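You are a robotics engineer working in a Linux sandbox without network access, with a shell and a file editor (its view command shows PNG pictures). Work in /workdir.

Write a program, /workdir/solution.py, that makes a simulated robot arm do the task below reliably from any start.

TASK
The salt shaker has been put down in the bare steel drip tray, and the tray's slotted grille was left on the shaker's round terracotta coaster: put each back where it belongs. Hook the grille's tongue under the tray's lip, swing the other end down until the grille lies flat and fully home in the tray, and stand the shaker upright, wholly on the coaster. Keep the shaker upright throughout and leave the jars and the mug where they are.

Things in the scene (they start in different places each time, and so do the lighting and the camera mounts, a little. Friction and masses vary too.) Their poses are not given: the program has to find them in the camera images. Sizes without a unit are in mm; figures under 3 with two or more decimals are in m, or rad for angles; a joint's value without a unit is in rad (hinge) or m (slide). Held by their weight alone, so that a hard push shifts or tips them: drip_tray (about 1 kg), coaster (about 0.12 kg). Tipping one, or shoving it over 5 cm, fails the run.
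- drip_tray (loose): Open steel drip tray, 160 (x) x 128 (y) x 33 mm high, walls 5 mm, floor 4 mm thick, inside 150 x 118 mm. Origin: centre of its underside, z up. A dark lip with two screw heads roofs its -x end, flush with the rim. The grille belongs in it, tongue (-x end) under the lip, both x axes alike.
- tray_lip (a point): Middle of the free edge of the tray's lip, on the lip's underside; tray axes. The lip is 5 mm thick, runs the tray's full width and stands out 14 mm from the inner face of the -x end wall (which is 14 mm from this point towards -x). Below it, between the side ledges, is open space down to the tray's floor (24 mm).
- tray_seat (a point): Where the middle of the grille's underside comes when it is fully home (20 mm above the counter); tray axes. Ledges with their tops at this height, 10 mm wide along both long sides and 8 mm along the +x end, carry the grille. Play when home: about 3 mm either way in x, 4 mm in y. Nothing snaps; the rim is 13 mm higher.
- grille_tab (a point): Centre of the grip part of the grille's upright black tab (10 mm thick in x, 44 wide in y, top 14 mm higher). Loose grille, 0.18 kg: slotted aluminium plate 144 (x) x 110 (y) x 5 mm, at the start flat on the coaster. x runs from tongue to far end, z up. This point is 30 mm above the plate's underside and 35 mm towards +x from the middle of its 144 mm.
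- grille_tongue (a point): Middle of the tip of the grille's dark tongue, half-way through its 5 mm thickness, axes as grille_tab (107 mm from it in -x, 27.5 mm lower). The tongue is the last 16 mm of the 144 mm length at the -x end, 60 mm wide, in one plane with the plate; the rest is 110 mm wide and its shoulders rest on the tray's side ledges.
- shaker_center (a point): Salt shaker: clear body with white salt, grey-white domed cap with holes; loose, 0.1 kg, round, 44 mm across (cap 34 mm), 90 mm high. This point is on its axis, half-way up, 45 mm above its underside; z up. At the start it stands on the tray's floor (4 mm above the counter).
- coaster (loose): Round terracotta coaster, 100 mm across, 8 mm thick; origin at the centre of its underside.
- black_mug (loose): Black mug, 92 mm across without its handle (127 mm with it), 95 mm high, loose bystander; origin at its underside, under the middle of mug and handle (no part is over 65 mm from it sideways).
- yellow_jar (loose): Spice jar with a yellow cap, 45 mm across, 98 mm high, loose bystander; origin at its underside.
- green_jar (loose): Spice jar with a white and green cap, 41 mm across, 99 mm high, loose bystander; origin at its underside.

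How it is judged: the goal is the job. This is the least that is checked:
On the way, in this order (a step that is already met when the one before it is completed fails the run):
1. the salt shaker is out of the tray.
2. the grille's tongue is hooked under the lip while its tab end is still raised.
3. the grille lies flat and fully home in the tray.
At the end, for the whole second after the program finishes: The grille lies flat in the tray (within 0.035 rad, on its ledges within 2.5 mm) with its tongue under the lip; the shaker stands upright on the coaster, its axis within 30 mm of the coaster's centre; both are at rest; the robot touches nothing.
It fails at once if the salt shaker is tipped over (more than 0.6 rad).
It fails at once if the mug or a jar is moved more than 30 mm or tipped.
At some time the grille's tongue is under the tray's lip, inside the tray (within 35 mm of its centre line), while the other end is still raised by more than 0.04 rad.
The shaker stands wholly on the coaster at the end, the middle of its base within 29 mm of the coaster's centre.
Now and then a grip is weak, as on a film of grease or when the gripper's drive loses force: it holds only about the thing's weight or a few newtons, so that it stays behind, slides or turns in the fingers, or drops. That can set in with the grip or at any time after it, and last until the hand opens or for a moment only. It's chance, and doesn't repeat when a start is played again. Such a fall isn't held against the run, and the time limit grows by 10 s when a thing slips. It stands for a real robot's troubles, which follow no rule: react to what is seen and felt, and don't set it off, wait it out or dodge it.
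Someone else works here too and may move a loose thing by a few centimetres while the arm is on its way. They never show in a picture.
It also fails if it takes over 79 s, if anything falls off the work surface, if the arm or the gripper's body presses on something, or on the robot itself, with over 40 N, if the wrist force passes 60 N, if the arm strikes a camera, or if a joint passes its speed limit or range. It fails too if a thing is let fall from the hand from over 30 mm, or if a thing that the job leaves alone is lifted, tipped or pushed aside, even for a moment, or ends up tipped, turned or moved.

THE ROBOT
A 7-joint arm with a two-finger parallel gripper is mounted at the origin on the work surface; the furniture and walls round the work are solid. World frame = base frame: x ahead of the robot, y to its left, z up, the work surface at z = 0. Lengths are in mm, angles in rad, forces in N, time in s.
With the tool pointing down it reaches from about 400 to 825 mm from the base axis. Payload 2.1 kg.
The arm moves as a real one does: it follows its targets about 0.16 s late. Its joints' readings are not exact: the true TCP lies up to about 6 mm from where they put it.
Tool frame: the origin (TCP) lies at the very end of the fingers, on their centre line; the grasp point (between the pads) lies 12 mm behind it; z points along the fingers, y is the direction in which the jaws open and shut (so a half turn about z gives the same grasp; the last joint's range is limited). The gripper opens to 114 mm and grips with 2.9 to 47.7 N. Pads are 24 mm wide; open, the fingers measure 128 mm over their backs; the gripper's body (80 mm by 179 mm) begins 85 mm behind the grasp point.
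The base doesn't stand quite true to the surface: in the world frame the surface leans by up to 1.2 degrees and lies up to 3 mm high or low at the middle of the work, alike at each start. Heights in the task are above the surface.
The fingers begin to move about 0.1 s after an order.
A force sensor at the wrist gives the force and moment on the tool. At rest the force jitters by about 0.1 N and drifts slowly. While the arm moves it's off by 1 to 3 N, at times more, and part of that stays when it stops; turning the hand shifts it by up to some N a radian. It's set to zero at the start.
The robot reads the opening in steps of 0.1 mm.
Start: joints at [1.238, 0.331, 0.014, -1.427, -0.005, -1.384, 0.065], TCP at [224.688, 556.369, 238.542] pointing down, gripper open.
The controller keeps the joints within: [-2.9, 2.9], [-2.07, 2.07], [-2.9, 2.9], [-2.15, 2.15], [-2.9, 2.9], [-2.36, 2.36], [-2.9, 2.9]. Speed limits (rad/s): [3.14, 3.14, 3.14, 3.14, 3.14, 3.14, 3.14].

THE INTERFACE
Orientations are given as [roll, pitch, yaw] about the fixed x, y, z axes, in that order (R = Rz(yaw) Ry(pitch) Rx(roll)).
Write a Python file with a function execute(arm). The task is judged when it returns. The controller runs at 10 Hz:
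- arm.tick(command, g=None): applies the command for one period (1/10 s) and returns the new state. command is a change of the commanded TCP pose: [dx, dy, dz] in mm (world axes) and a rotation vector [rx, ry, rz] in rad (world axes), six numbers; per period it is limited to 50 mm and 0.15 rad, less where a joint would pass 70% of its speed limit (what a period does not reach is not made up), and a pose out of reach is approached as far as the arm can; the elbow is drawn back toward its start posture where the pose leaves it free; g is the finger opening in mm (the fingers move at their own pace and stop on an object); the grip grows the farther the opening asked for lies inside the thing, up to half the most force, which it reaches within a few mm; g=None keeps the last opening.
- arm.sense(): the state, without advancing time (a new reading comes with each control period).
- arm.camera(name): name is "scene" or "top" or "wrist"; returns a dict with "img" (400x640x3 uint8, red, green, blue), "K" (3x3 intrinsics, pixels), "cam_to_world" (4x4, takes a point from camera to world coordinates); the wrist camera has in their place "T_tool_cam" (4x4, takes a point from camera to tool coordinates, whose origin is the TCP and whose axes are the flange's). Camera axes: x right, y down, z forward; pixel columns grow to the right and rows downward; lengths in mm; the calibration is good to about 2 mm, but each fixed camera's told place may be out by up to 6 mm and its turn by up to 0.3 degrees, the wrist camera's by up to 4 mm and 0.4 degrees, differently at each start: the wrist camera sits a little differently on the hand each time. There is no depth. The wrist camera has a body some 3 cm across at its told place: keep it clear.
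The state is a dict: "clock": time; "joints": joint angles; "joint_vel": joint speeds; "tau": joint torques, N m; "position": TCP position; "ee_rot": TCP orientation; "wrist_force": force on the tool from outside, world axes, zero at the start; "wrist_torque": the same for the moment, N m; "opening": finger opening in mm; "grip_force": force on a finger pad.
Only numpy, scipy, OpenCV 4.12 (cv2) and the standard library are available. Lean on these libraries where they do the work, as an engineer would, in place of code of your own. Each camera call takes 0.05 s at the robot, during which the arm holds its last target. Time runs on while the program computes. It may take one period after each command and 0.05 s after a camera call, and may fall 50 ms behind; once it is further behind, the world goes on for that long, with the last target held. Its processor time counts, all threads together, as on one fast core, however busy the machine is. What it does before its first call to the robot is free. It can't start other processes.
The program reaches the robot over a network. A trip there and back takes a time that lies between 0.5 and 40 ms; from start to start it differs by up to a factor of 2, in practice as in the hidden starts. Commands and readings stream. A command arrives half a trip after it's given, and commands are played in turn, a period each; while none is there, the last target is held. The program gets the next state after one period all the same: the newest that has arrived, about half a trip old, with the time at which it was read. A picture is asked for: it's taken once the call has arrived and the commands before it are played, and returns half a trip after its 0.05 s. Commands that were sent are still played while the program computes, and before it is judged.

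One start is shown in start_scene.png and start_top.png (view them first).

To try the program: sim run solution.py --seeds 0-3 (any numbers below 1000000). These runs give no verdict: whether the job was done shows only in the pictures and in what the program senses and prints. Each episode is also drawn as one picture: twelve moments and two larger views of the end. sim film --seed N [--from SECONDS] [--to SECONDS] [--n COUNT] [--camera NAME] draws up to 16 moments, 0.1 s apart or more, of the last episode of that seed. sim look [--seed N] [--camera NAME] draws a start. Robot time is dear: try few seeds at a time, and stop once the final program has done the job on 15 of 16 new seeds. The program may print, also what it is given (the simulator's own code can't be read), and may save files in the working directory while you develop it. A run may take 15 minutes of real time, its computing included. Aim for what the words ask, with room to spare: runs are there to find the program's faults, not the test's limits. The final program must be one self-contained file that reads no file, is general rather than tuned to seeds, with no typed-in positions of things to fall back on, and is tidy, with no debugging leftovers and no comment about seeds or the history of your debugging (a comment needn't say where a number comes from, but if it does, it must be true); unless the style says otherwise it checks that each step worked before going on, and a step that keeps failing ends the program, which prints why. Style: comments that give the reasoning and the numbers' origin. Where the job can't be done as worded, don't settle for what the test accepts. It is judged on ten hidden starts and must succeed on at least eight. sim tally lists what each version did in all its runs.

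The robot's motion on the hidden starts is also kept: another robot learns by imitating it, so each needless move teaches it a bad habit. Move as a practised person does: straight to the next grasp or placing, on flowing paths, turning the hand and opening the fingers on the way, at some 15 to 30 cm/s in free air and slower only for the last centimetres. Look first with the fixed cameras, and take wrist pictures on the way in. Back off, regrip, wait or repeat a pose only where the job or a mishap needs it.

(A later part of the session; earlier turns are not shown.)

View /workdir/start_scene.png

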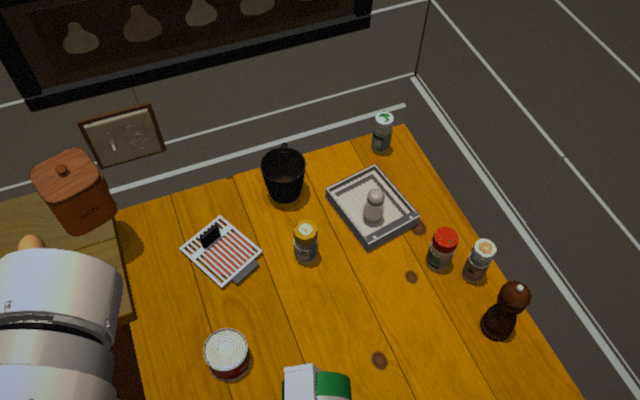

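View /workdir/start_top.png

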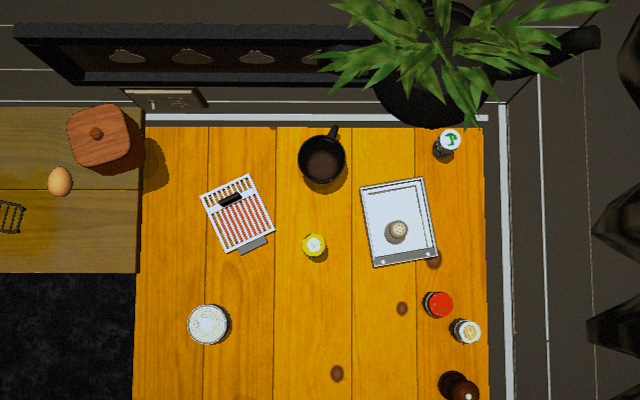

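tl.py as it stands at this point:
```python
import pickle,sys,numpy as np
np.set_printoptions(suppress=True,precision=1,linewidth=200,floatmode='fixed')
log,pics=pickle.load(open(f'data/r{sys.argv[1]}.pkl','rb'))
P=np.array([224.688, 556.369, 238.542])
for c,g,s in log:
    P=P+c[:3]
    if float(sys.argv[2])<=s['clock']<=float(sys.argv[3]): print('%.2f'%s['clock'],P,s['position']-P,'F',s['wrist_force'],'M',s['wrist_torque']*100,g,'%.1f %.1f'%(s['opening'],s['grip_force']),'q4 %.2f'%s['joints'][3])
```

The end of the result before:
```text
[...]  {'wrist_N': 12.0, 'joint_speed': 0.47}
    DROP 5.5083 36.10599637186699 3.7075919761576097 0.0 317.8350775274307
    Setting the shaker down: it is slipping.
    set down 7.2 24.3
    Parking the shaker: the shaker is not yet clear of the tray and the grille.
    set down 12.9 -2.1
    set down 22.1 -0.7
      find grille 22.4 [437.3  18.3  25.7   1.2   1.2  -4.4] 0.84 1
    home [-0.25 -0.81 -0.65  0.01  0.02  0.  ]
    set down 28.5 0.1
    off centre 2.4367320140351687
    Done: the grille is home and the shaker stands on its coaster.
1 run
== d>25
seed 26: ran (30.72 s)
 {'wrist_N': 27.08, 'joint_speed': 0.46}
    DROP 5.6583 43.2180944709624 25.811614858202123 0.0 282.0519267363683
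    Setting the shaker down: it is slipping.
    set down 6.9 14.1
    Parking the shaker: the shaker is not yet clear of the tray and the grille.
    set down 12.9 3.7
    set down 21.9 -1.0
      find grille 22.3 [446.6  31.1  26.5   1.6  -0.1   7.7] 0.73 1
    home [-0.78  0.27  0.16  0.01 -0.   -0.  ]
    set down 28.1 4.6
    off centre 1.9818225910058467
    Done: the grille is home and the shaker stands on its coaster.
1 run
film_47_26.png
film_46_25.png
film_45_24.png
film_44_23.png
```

```bash
cd /workdir; python3 tl.py 23 21.4 24;echo; python3 tl.py 24 22.8 27;echo; python3 tl.py 25 5.4 8; echo; python3 tl.py 26 5.5 8; grep -A22 DROP full26.txt|cut -c1-120; grep -A9 "set down 21.9" full26.txt; sim film --seed 26 --from 5.4 --to 13 --n 16 --camera wrist
```

```text
21.47 [ 454.2 -144.6   61.7] [ 6.5 22.9 -3.0] F [-0.8 -2.4 -0.5] M [ 3.2 -7.4  1.4] None 37.2 23.4 q4 -1.97
21.57 [ 450.4 -159.4   61.4] [ 6.8 25.7 -0.8] F [-1.8 -2.6 -1.9] M [ 1.5 -1.3  1.2] None 37.2 23.4 q4 -1.96
21.67 [ 446.5 -174.2   61.1] [ 6.9 26.0  1.3] F [-1.9 -3.1 -1.2] M [ 0.4 -0.8  0.9] 42 37.2 23.4 q4 -1.96
21.77 [ 442.7 -189.1   60.8] [ 6.9 25.9  2.0] F [-1.3 -3.0 -0.1] M [-0.2 -0.8  0.9] 28 40.7 0.0 q4 -1.95
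21.87 [ 443.3 -187.3   61.1] [ 2.5 10.0  1.5] F [-1.9 -2.7  0.7] M [0.6 0.8 0.4] 28 36.5 14.8 q4 -1.95
21.97 [ 444.9 -182.4   61.9] [-2.2 -4.3  0.3] F [-2.3 -4.0  1.5] M [ 1.9 -2.4  2.2] None 36.1 21.8 q4 -1.94
22.07 [ 446.0 -178.8   62.5] [-3.3 -7.7 -0.3] F [-2.0 -3.5  1.6] M [-17.6   5.1   0.1] None 36.0 21.3 q4 -1.94
22.17 [ 446.5 -177.4   62.8] [-3.3 -8.6 -0.5] F [-3.1 -3.7  1.6] M [-21.5  11.1   2.3] None 36.0 21.3 q4 -1.94
22.27 [ 446.5 -177.4   59.8] [-1.7 -5.8  2.4] F [-2.2 -3.7  2.7] M [-31.7  13.5   1.3] None 36.0 21.3 q4 -1.94
22.37 [ 446.5 -177.4   53.3] [ 0.1 -4.2  8.9] F [-2.5 -4.1  5.2] M [-45.4  26.8   0.2] None 36.0 21.3 q4 -1.94
22.47 [ 446.5 -177.4   50.0] [ 2.5 -4.9 11.9] F [-3.4 -3.1 17.4] M [-2.9 33.0  1.2] None 36.0 23.0 q4 -1.94
22.57 [ 449.0 -182.3   63.1] [ 3.5 -0.5 -1.6] F [-2.5 -3.0 22.8] M [-9.1 14.4  2.2] None 35.9 23.5 q4 -1.94
22.67 [ 449.0 -182.3   65.9] [ 2.5  0.3 -4.0] F [-2.9 -4.0  9.8] M [-34.8  14.7   1.5] 66.0 35.8 21.9 q4 -1.94
22.77 [ 449.0 -182.3   73.8] [  1.2   3.3 -12.2] F [-2.7 -4.3 -0.5] M [-15.5   5.6 -10.1] 66.0 41.2 0.0 q4 -1.94
22.87 [ 449.0 -182.3   87.1] [ -0.9   5.3 -20.9] F [-1.5 -2.9 -0.8] M [-3.1 -0.6  0.3] 66.0 53.7 0.0 q4 -1.93
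22.97 [ 449.0 -182.1  105.7] [ -0.3   3.5 -29.0] F [-1.7 -2.0 -0.3] M [ 0.6 -1.1  1.5] 66.0 64.0 0.0 q4 -1.92
23.07 [ 449.9 -178.1  123.7] [ -0.7  -1.3 -32.0] F [-2.1 -3.9 -0.3] M [-0.8 -1.0  0.6] 66.0 65.8 0.0 q4 -1.90
23.17 [ 451.9 -169.0  136.2] [ -2.4 -10.5 -27.3] F [-1.0 -3.4  0.0] M [-2.3 -0.4 -0.5] 66.0 66.0 0.0 q4 -1.89
23.27 [ 455.2 -154.5  143.2] [ -5.0 -21.8 -19.0] F [-1.5 -4.7  0.9] M [-5.8  0.7  0.4] 66.0 66.0 0.0 q4 -1.87
23.37 [ 459.1 -136.7  144.4] [ -6.3 -28.5  -9.3] F [-1.5 -3.4  0.8] M [-1.8 -0.0  2.0] 66.0 66.0 0.0 q4 -1.86
23.47 [ 462.2 -122.5  141.2] [ -5.9 -27.5  -0.2] F [-1.3 -3.0  1.0] M [-0.4 -0.6  1.0] 66.0 66.0 0.0 q4 -1.86
23.57 [ 464.1 -113.9  133.3] [ -1.4 -18.8   9.8] F [-1.3 -1.1  0.7] M [11.6 -4.5  1.9] 66.0 66.0 0.0 q4 -1.86
23.67 [ 464.7 -111.6  120.6] [ 1.5 -9.7 18.9] F [-1.2 -2.2  0.1] M [ 4.7 -1.8  0.8] 66.0 66.0 0.0 q4 -1.87
23.77 [ 464.7 -111.6  108.4] [-0.1 -2.8 22.5] F [-1.7 -2.0  0.3] M [4.0 4.8 1.3] 66.0 66.0 0.0 q4 -1.89
23.95 [ 464.7 -111.6  108.4] [-0.4 -0.4  4.4] F [-1.8 -3.0 -0.3] M [ 0.8 -0.4  1.3] 66.0 66.0 0.0 q4 -1.91

22.81 [442.1 -47.2  62.9] [ -0.0 -28.9   0.3] F [ 0.6  1.0 -1.8] M [ 0.8 -0.8 -3.1] None 37.6 23.4 q4 -2.04
22.91 [442.6 -32.5  62.9] [ -0.6 -28.5   0.2] F [ 0.7  0.1 -1.2] M [ 0.2  0.5 -2.7] None 37.6 23.4 q4 -2.05
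23.01 [442.9 -21.0  62.9] [ -0.5 -25.0   0.1] F [ 0.2  1.5 -0.4] M [ 1.7 -0.3 -3.2] 42 37.6 23.4 q4 -2.06
23.20 [443.1 -12.0  62.7] [  0.6 -14.7   1.0] F [0.7 0.1 1.5] M [-27.3  -2.0  -2.8] 28 41.8 0.7 q4 -2.06
23.30 [442.9 -14.1  62.8] [  1.5 -10.4   1.1] F [ 1.2 -0.8  1.5] M [-36.6  -4.3  -3.9] 28 38.3 0.9 q4 -2.06
23.40 [442.6 -20.5  63.0] [0.4 0.3 0.7] F [ 0.1 -0.5  3.4] M [-35.3  -2.3  -2.9] None 34.0 23.8 q4 -2.06
23.50 [442.0 -30.1  63.3] [ 0.9 11.6  0.4] F [ 0.5 -0.9  3.8] M [-38.2  -2.0  -2.6] None 34.0 23.8 q4 -2.06
23.60 [441.6 -37.6  63.5] [ 1.2 18.6 -0.0] F [0.5 0.3 4.5] M [-14.4   0.2  -3.3] None 34.0 23.9 q4 -2.06
23.70 [441.4 -41.9  63.7] [-0.5 17.5 -1.2] F [ 1.4  1.2 -1.7] M [ 0.6  1.2 -3.4] None 34.0 23.5 q4 -2.06
23.80 [441.3 -43.6  63.7] [-3.6 10.6 -1.4] F [-0.4  0.8 -1.2] M [-1.9 13.2 -3.3] None 34.0 23.5 q4 -2.06
23.90 [441.3 -43.6  61.8] [-2.0  5.0  0.9] F [ 1.0  1.4 -0.9] M [-1.8 -1.3 -4.3] None 34.0 23.5 q4 -2.06
24.00 [441.3 -43.6  59.6] [-0.2  2.2  2.9] F [ 0.8  0.9 -1.4] M [-1.1 -0.9 -3.8] None 34.0 23.5 q4 -2.05
24.10 [441.3 -43.6  57.8] [0.6 0.3 3.4] F [ 0.2  1.1 -1.2] M [-1.6 -1.1 -3.7] None 34.0 23.5 q4 -2.05
24.20 [441.3 -43.6  55.6] [ 0.2 -0.4  4.1] F [ 0.5  1.0 -1.4] M [-0.6  0.2 -3.2] None 34.0 23.5 q4 -2.05
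24.30 [441.3 -43.6  53.3] [ 0.8 -0.5  4.9] F [ 0.9  1.1 -1.3] M [-0.3 -0.0 -2.5] None 34.0 23.5 q4 -2.05
24.40 [441.3 -43.6  50.9] [ 1.2 -0.5  6.1] F [0.5 1.0 6.4] M [11.9 -0.4 -3.1] None 34.0 24.1 q4 -2.05
24.50 [442.5 -44.1  58.2] [ 0.6 -0.1 -1.4] F [-1.9  2.0 19.1] M [31.0 53.6 -3.4] None 34.1 25.0 q4 -2.05
24.60 [442.5 -44.1  58.2] [ 0.6 -0.1 -1.2] F [-0.7  1.6  9.6] M [19.8 28.0 -4.3] 66.0 34.1 24.3 q4 -2.05
24.70 [442.5 -44.1  58.2] [-0.7 -0.1 -1.5] F [ 0.8  1.1 -0.7] M [ 1.3 -0.5 -4.8] 66.0 37.7 0.0 q4 -2.05
24.80 [442.5 -44.1  58.2] [-1.3 -0.1 -1.3] F [0.6 1.0 0.0] M [ 0.4 -1.7 -3.5] 66.0 49.7 0.0 q4 -2.05
25.00 [442.3 -44.2  56.1] [-0.5  0.0  1.5] F [0.6 0.8 0.0] M [ 0.3 -1.6 -3.3] 66.0 65.6 0.0 q4 -2.05
25.10 [441.7 -44.4  50.3] [0.5 0.3 7.2] F [0.8 0.7 0.0] M [-0.5 -0.6 -2.5] 66.0 66.0 0.0 q4 -2.05
25.20 [441.3 -44.6  46.2] [2.1 0.3 9.5] F [ 0.8  0.8 -0.0] M [ 0.6  0.3 -3.0] 66.0 66.0 0.0 q4 -2.05
25.30 [441.1 -44.6  44.5] [4.5 0.2 7.2] F [ 0.7  0.5 -0.5] M [-0.6 -1.5 -2.0] 66.0 66.0 0.0 q4 -2.05
25.40 [441.1 -44.6  44.5] [2.5 0.1 3.3] F [ 0.9  0.8 -0.6] M [-1.4 -0.4 -2.1] None 66.0 0.0 q4 -2.06
25.60 [441.1 -44.6  44.5] [0.1 0.0 0.5] F [0.7 0.9 0.0] M [ 0.2 -0.4 -3.1] 28 66.0 0.0 q4 -2.06
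25.70 [441.1 -44.6  44.5] [0.1 0.0 0.3] F [0.6 1.0 0.1] M [ 0.1  0.0 -3.4] 28 62.3 0.0 q4 -2.06
25.80 [441.1 -44.6  44.5] [0.1 0.0 0.2] F [0.6 1.0 0.2] M [-0.4 -0.7 -3.2] 28 50.3 0.0 q4 -2.06
25.90 [441.1 -44.6  44.5] [-0.1  0.1  0.0] F [0.7 0.4 0.2] M [-2.7 -1.0 -3.9] 28 38.1 23.7 q4 -2.06
26.00 [441.1 -44.6  44.5] [-0.0  0.1 -0.0] F [0.6 1.3 1.2] M [ 4.3  0.0 -2.5] None 38.0 23.6 q4 -2.06
26.10 [441.1 -44.6  46.9] [ 0.1  0.2 -2.2] F [0.6 1.5 5.2] M [17.4  3.3 -3.3] None 38.1 13.5 q4 -2.06
26.20 [441.7 -44.6  45.6] [-0.6  0.1 -1.1] F [0.7 1.1 2.2] M [ 6.5  0.3 -4.4] None 38.7 3.9 q4 -2.06
26.30 [442.1 -44.6  44.7] [-1.5  0.1 -0.2] F [0.9 1.0 1.1] M [ 5.9 -4.5 -3.2] None 38.7 3.8 q4 -2.06
26.40 [442.1 -44.6  44.1] [-1.6  0.0  0.6] F [0.9 1.0 1.1] M [ 4.9 -1.8 -3.9] None 38.6 3.8 q4 -2.06
26.50 [442.1 -44.6  43.0] [-1.5 -0.0  1.5] F [0.7 1.1 1.4] M [ 3.2  0.2 -3.2] None 38.7 3.8 q4 -2.06
26.60 [442.1 -44.6  41.9] [-1.2 -0.1  2.0] F [0.6 1.3 1.7] M [ 1.1  1.1 -4.3] None 38.8 3.8 q4 -2.06
26.70 [442.1 -44.6  41.3] [-0.9 -0.1  1.7] F [0.9 0.8 1.6] M [-0.2  0.8 -3.9] None 39.1 3.8 q4 -2.06
26.80 [442.1 -44.6  41.3] [-0.6 -0.1  0.9] F [0.7 0.8 1.5] M [-0.2  0.5 -3.1] 66.0 39.3 3.8 q4 -2.06
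26.90 [442.1 -44.6  41.3] [-0.5 -0.0  0.3] F [ 0.7  0.7 -0.1] M [-1.0  0.8 -2.4] 66.0 43.1 0.0 q4 -2.06
27.00 [442.1 -44.6  41.3] [-0.1  0.0  0.1] F [ 0.7  1.1 -0.2] M [-0.1 -1.0 -3.2] 66.0 55.1 0.0 q4 -2.06

5.41 [451.3   1.9  89.3] [  0.8  10.4 -16.2] F [ 0.6  1.1 -0.9] M [ 0.2 -7.4 -0.2] None 36.5 23.5 q4 -1.97
5.51 [450.1 -12.2  89.4] [ 2.1 21.1 -6.9] F [-0.4  0.5 -0.5] M [ 2.5 -0.3  0.8] None 36.5 23.5 q4 -1.96
5.61 [448.8 -27.6  89.4] [ 2.7 27.7 -2.3] F [-0.3  0.7 -0.8] M [ 1.2 -1.1  0.3] 42 36.5 23.5 q4 -1.95
5.71 [447.5 -43.1  89.4] [ 2.8 29.3 -0.7] F [0.0 0.4 0.4] M [-1.2 -0.8 -0.4] 28 39.7 0.0 q4 -1.95
5.81 [447.8 -40.3  89.3] [ 1.6 11.9  0.4] F [-0.6  0.5  1.1] M [16.5 -3.5 -3.8] 28 38.0 0.5 q4 -1.95
5.91 [448.7 -32.1  89.2] [-0.3 -4.5  0.9] F [-0.5  1.0 -0.9] M [21.0 -3.1 -2.2] None 34.5 22.2 q4 -1.95
6.01 [450.0 -19.8  89.0] [ -2.1 -17.6   1.1] F [-0.4  0.9 -0.2] M [ 8.1 -2.3 -1.4] None 34.5 22.1 q4 -1.95
6.11 [451.0 -10.2  88.8] [ -1.8 -21.3   1.3] F [-0.7 -0.4  1.2] M [-22.6   3.2  -1.4] None 33.6 23.5 q4 -1.95
6.21 [451.6  -4.4  88.7] [ -0.8 -18.0   0.9] F [-0.5  0.5 -0.5] M [-2.4 -0.4 -0.0] None 33.4 23.5 q4 -1.95
6.31 [451.8  -2.5  88.7] [ 0.3 -9.2  0.4] F [-0.4  0.8 -0.8] M [-0.8 -2.3 -0.7] None 33.4 23.5 q4 -1.95
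6.41 [451.8  -2.5  86.1] [ 1.2 -3.4  2.8] F [ 0.1  0.3 -0.9] M [-1.3 -5.7 -0.0] None 33.4 23.5 q4 -1.95
6.51 [451.8  -2.5  83.1] [ 0.8 -0.9  4.8] F [-0.1  0.1 -0.6] M [-0.9 -0.8 -0.6] None 33.4 23.5 q4 -1.95
6.61 [451.8  -2.5  81.4] [0.8 0.5 5.2] F [-0.4  0.1 -0.7] M [ 0.4 -0.6  0.0] None 33.4 23.5 q4 -1.96
6.71 [451.8  -2.5  79.2] [0.7 0.7 5.4] F [-0.4  0.4 -0.3] M [-1.9 -1.4  0.0] None 33.4 23.5 q4 -1.96
6.81 [451.8  -2.5  76.9] [0.5 0.6 5.3] F [-0.5  0.6 -0.4] M [-3.6 -1.2 -0.6] None 33.4 23.5 q4 -1.96
6.91 [451.8  -2.5  74.7] [0.3 0.4 5.0] F [-0.5  0.3 -0.6] M [-2.1 -1.1 -0.4] None 33.4 23.5 q4 -1.97
7.01 [451.8  -2.5  72.4] [0.2 0.2 4.8] F [-0.3  0.5 -0.4] M [-2.8 -0.4 -0.1] None 33.4 23.5 q4 -1.97
7.11 [451.8  -2.5  70.1] [0.1 0.1 4.6] F [-0.5  0.8  2.8] M [ 3.6 -1.9 -0.3] None 33.4 23.7 q4 -1.97
7.21 [451.9  -2.5  75.9] [ 1.4  0.0 -1.6] F [ 0.0  1.3 12.1] M [17.7  2.8  0.8] None 33.4 24.0 q4 -1.97
7.31 [451.9  -2.5  75.9] [ 0.9  0.0 -1.6] F [-0.1  1.3 11.5] M [11.6 -0.1  0.2] 66.0 33.4 24.0 q4 -1.97
7.41 [451.9  -2.5  75.9] [ 0.1  0.1 -2.0] F [-0.7  0.1 -0.5] M [-2.6  0.1 -0.7] 66.0 37.2 0.0 q4 -1.97
7.51 [451.9  -2.5  75.9] [-1.4  0.0 -1.8] F [-0.4  0.6  0.3] M [-0.3 -0.2 -1.0] 66.0 49.2 0.0 q4 -1.97
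7.71 [451.9  -2.5  78.5] [-0.4 -0.2 -3.7] F [-0.1  0.5 -0.1] M [-1.9 -0.8  0.9] None 65.6 0.0 q4 -1.97
7.81 [451.9  -2.5  86.2] [ -0.4  -0.2 -10.4] F [-0.0  0.5  0.2] M [-3.1 -2.6 -0.8] None 65.9 0.0 q4 -1.97
7.91 [451.9  -2.5  97.8] [ -2.6  -0.3 -18.6] F [-0.5 -0.1 -0.2] M [-1.7 -1.0 -0.3] None 66.0 0.0 q4 -1.97

5.56 [456.0 -18.4  89.4] [-0.8 27.3 -2.4] F [-0.5  0.0 -0.4] M [ 3.8 -0.1 -0.3] None 36.7 23.5 q4 -1.95
5.66 [456.8 -33.8  89.4] [-1.1 29.3 -0.2] F [-0.0  0.6 -1.3] M [ 1.5  0.3 -0.8] None 36.7 23.5 q4 -1.94
5.76 [457.5 -48.6  89.4] [-0.9 29.0  1.0] F [-0.0  0.1 -1.6] M [-0.4 -2.0  0.6] 42 36.7 23.5 q4 -1.94
5.86 [458.1 -60.0  89.4] [-0.8 25.2  1.1] F [-0.2 -0.2  0.4] M [-1.3 -0.2 -0.7] 28 39.8 0.0 q4 -1.93
5.96 [458.2 -62.4  90.1] [-0.0 13.5  0.3] F [-0.0 -0.4 -0.2] M [-5.9 -1.7  0.8] 28 38.1 0.1 q4 -1.93
6.06 [458.3 -64.2  90.5] [-0.7  4.7 -0.6] F [-0.5 -1.7 -1.3] M [-18.4   2.2  -0.1] None 36.0 21.6 q4 -1.92
6.16 [458.3 -64.2  87.9] [-0.5  1.1  2.4] F [-0.1 -0.3 -1.2] M [-3.2  0.3 -0.7] None 36.0 21.6 q4 -1.92
6.26 [458.3 -64.2  80.1] [-0.6 -0.1  9.6] F [-0.1  0.2 -0.8] M [-2.3  0.8 -1.3] None 36.0 21.6 q4 -1.92
6.36 [458.3 -64.2  69.8] [ 0.4  0.6 17.2] F [ 0.3 -0.2 -0.4] M [-3.3 -0.3  0.2] None 36.0 21.6 q4 -1.92
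6.46 [458.3 -64.2  60.1] [ 3.5  0.3 19.5] F [ 1.1 -0.1 -0.8] M [ -4.0 -13.5  -0.1] None 36.0 21.6 q4 -1.93
6.56 [458.3 -64.2  53.5] [ 1.3  0.5 16.2] F [ 0.0  0.3 -1.0] M [-1.1  0.0 -0.3] None 36.0 21.6 q4 -1.94
6.66 [458.3 -64.2  50.5] [-0.6  0.5 10.4] F [-0.4 -0.4 -1.3] M [-1.3  0.3  1.2] None 36.0 21.6 q4 -1.95
6.76 [458.3 -64.2  49.4] [2.2 0.9 9.5] F [-2.9  3.1 26.5] M [84.0 56.9  4.1] None 35.9 24.3 q4 -1.95
6.86 [460.4 -63.3  60.1] [ 4.4  0.5 -1.1] F [-2.1  3.7 24.7] M [97.6 47.7  1.5] None 35.6 24.4 q4 -1.95
6.96 [460.4 -63.3  60.1] [ 3.2  0.7 -1.1] F [-0.7  2.1 22.0] M [63.7 24.1  0.9] 66.0 35.5 23.8 q4 -1.95
7.06 [460.4 -63.3  60.1] [ 0.7  0.5 -1.9] F [ 0.5 -0.9 -1.2] M [-3.2  0.0  1.0] 66.0 39.3 0.0 q4 -1.95
7.16 [460.4 -63.3  60.1] [-1.0  0.3 -1.8] F [-0.5 -0.2  0.2] M [-1.1  4.5  0.5] 66.0 51.3 0.0 q4 -1.95
7.35 [460.4 -63.3  60.1] [ 0.0 -0.2 -1.3] F [ 0.0 -0.4 -0.0] M [-1.3 -1.2  1.1] 66.0 65.6 0.0 q4 -1.95
7.45 [460.6 -63.3  63.2] [-0.0 -0.2 -3.8] F [-0.1 -0.2  0.0] M [-1.2 -0.9  1.0] 110 66.0 0.0 q4 -1.95
7.55 [461.0 -63.3  72.2] [ -0.9  -0.1 -11.7] F [ 0.0 -0.4 -0.2] M [-1.6 -0.2  1.0] 110 69.7 0.0 q4 -1.95
7.65 [461.7 -63.3  87.4] [ -2.7  -0.1 -23.1] F [-0.4 -0.0 -0.8] M [-1.1 -1.2 -0.7] 110 81.7 0.0 q4 -1.95
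7.75 [462.7 -63.2 108.6] [ -4.8  -0.1 -34.2] F [-0.0  0.2 -1.2] M [-0.1 -0.8 -0.5] 110 95.0 0.0 q4 -1.94
7.85 [463.7 -63.2 131.9] [ -4.5  -0.7 -41.6] F [ 0.3  0.7 -0.7] M [-0.8 -1.4  0.4] 110 107.0 0.0 q4 -1.92
7.95 [464.6 -63.1 151.0] [ -3.4  -1.0 -40.6] F [-0.2 -0.1 -1.8] M [-1.0 -2.9 -0.3] 110 109.7 0.0 q4 -1.90
    DROP 5.6583 43.2180944709624 25.811614858202123 0.0 282.0519267363683
    Setting the shaker down: it is slipping.
    set down 6.9 14.1
      cap 7.2 [461.67 -56.59 107.5 ] 0.14
      cap 8.6 [457.17 -58.09 100.95] 0.23
    Parking the shaker: the shaker is not yet clear of the tray and the grille.
      cap 9.2 [458.67 -57.59 100.95] 0.23
      cap 10.2 [460.67 -57.59 100.95] 0.22
      arrival [-2.05  0.27 -1.07 -0.   -0.    0.  ]
    closed 35.64 23.583309923579634
      tray 11.7 [448.4  30.8   8.4   1.1   0.1   7.8] 0.98
      glimpse 11.7 [ 421.2 -281.4   10.8    0.    -0.    26.7] 0.96
    set down 12.9 3.7
      cap 13.3 [ 457.51 -127.72   99.32] 0.23
      grille 15.2 [ 421.  -282.3    7.8    1.1   -1.4   26.8] 1.0
      grille 16.0 [ 421.5 -283.1    9.     1.3   -1.2   26.9] 0.98
      arrival [-1.24  0.11 -0.16  0.01  0.    0.  ]
    closed 9.9 23.76887083053589
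      grille 16.6 [ 421.3 -283.4    9.6    1.3   -1.7   26.7] 0.97
      held [  1.4  34.5  12.6 180.   -0.  -89.8] -0.001
      slide [ 0.19  0.13 -0.33  0.   -0.01 -0.  ] 0.99
      slide [ 0.18  0.25 -0.48  0.   -0.   -0.  ] 0.76
      tray 19.4 [446.5  30.5   8.4   1.1   0.1   7.9] 0.99
    set down 21.9 -1.0
      find grille 22.3 [446.6  31.1  26.5   1.6  -0.1   7.7] 0.73 1
      tray 22.3 [447.3  31.2   8.8   1.1   0.1   7.8] 0.98
    home [-0.78  0.27  0.16  0.01 -0.   -0.  ]
      coaster [ 427.28 -279.35    9.26] 0.94
      cap 24.4 [ 455.51 -128.22   99.32] 0.22
      coaster [ 427.28 -279.35    9.26] 0.68
      cap 25.4 [ 457.01 -128.22   99.32] 0.22
      arrival [-1.51  0.52 -1.06 -0.   -0.    0.  ]
    closed 35.75000000000001 23.528934206610757
picture: /workdir/pics/part_0_26.png
```

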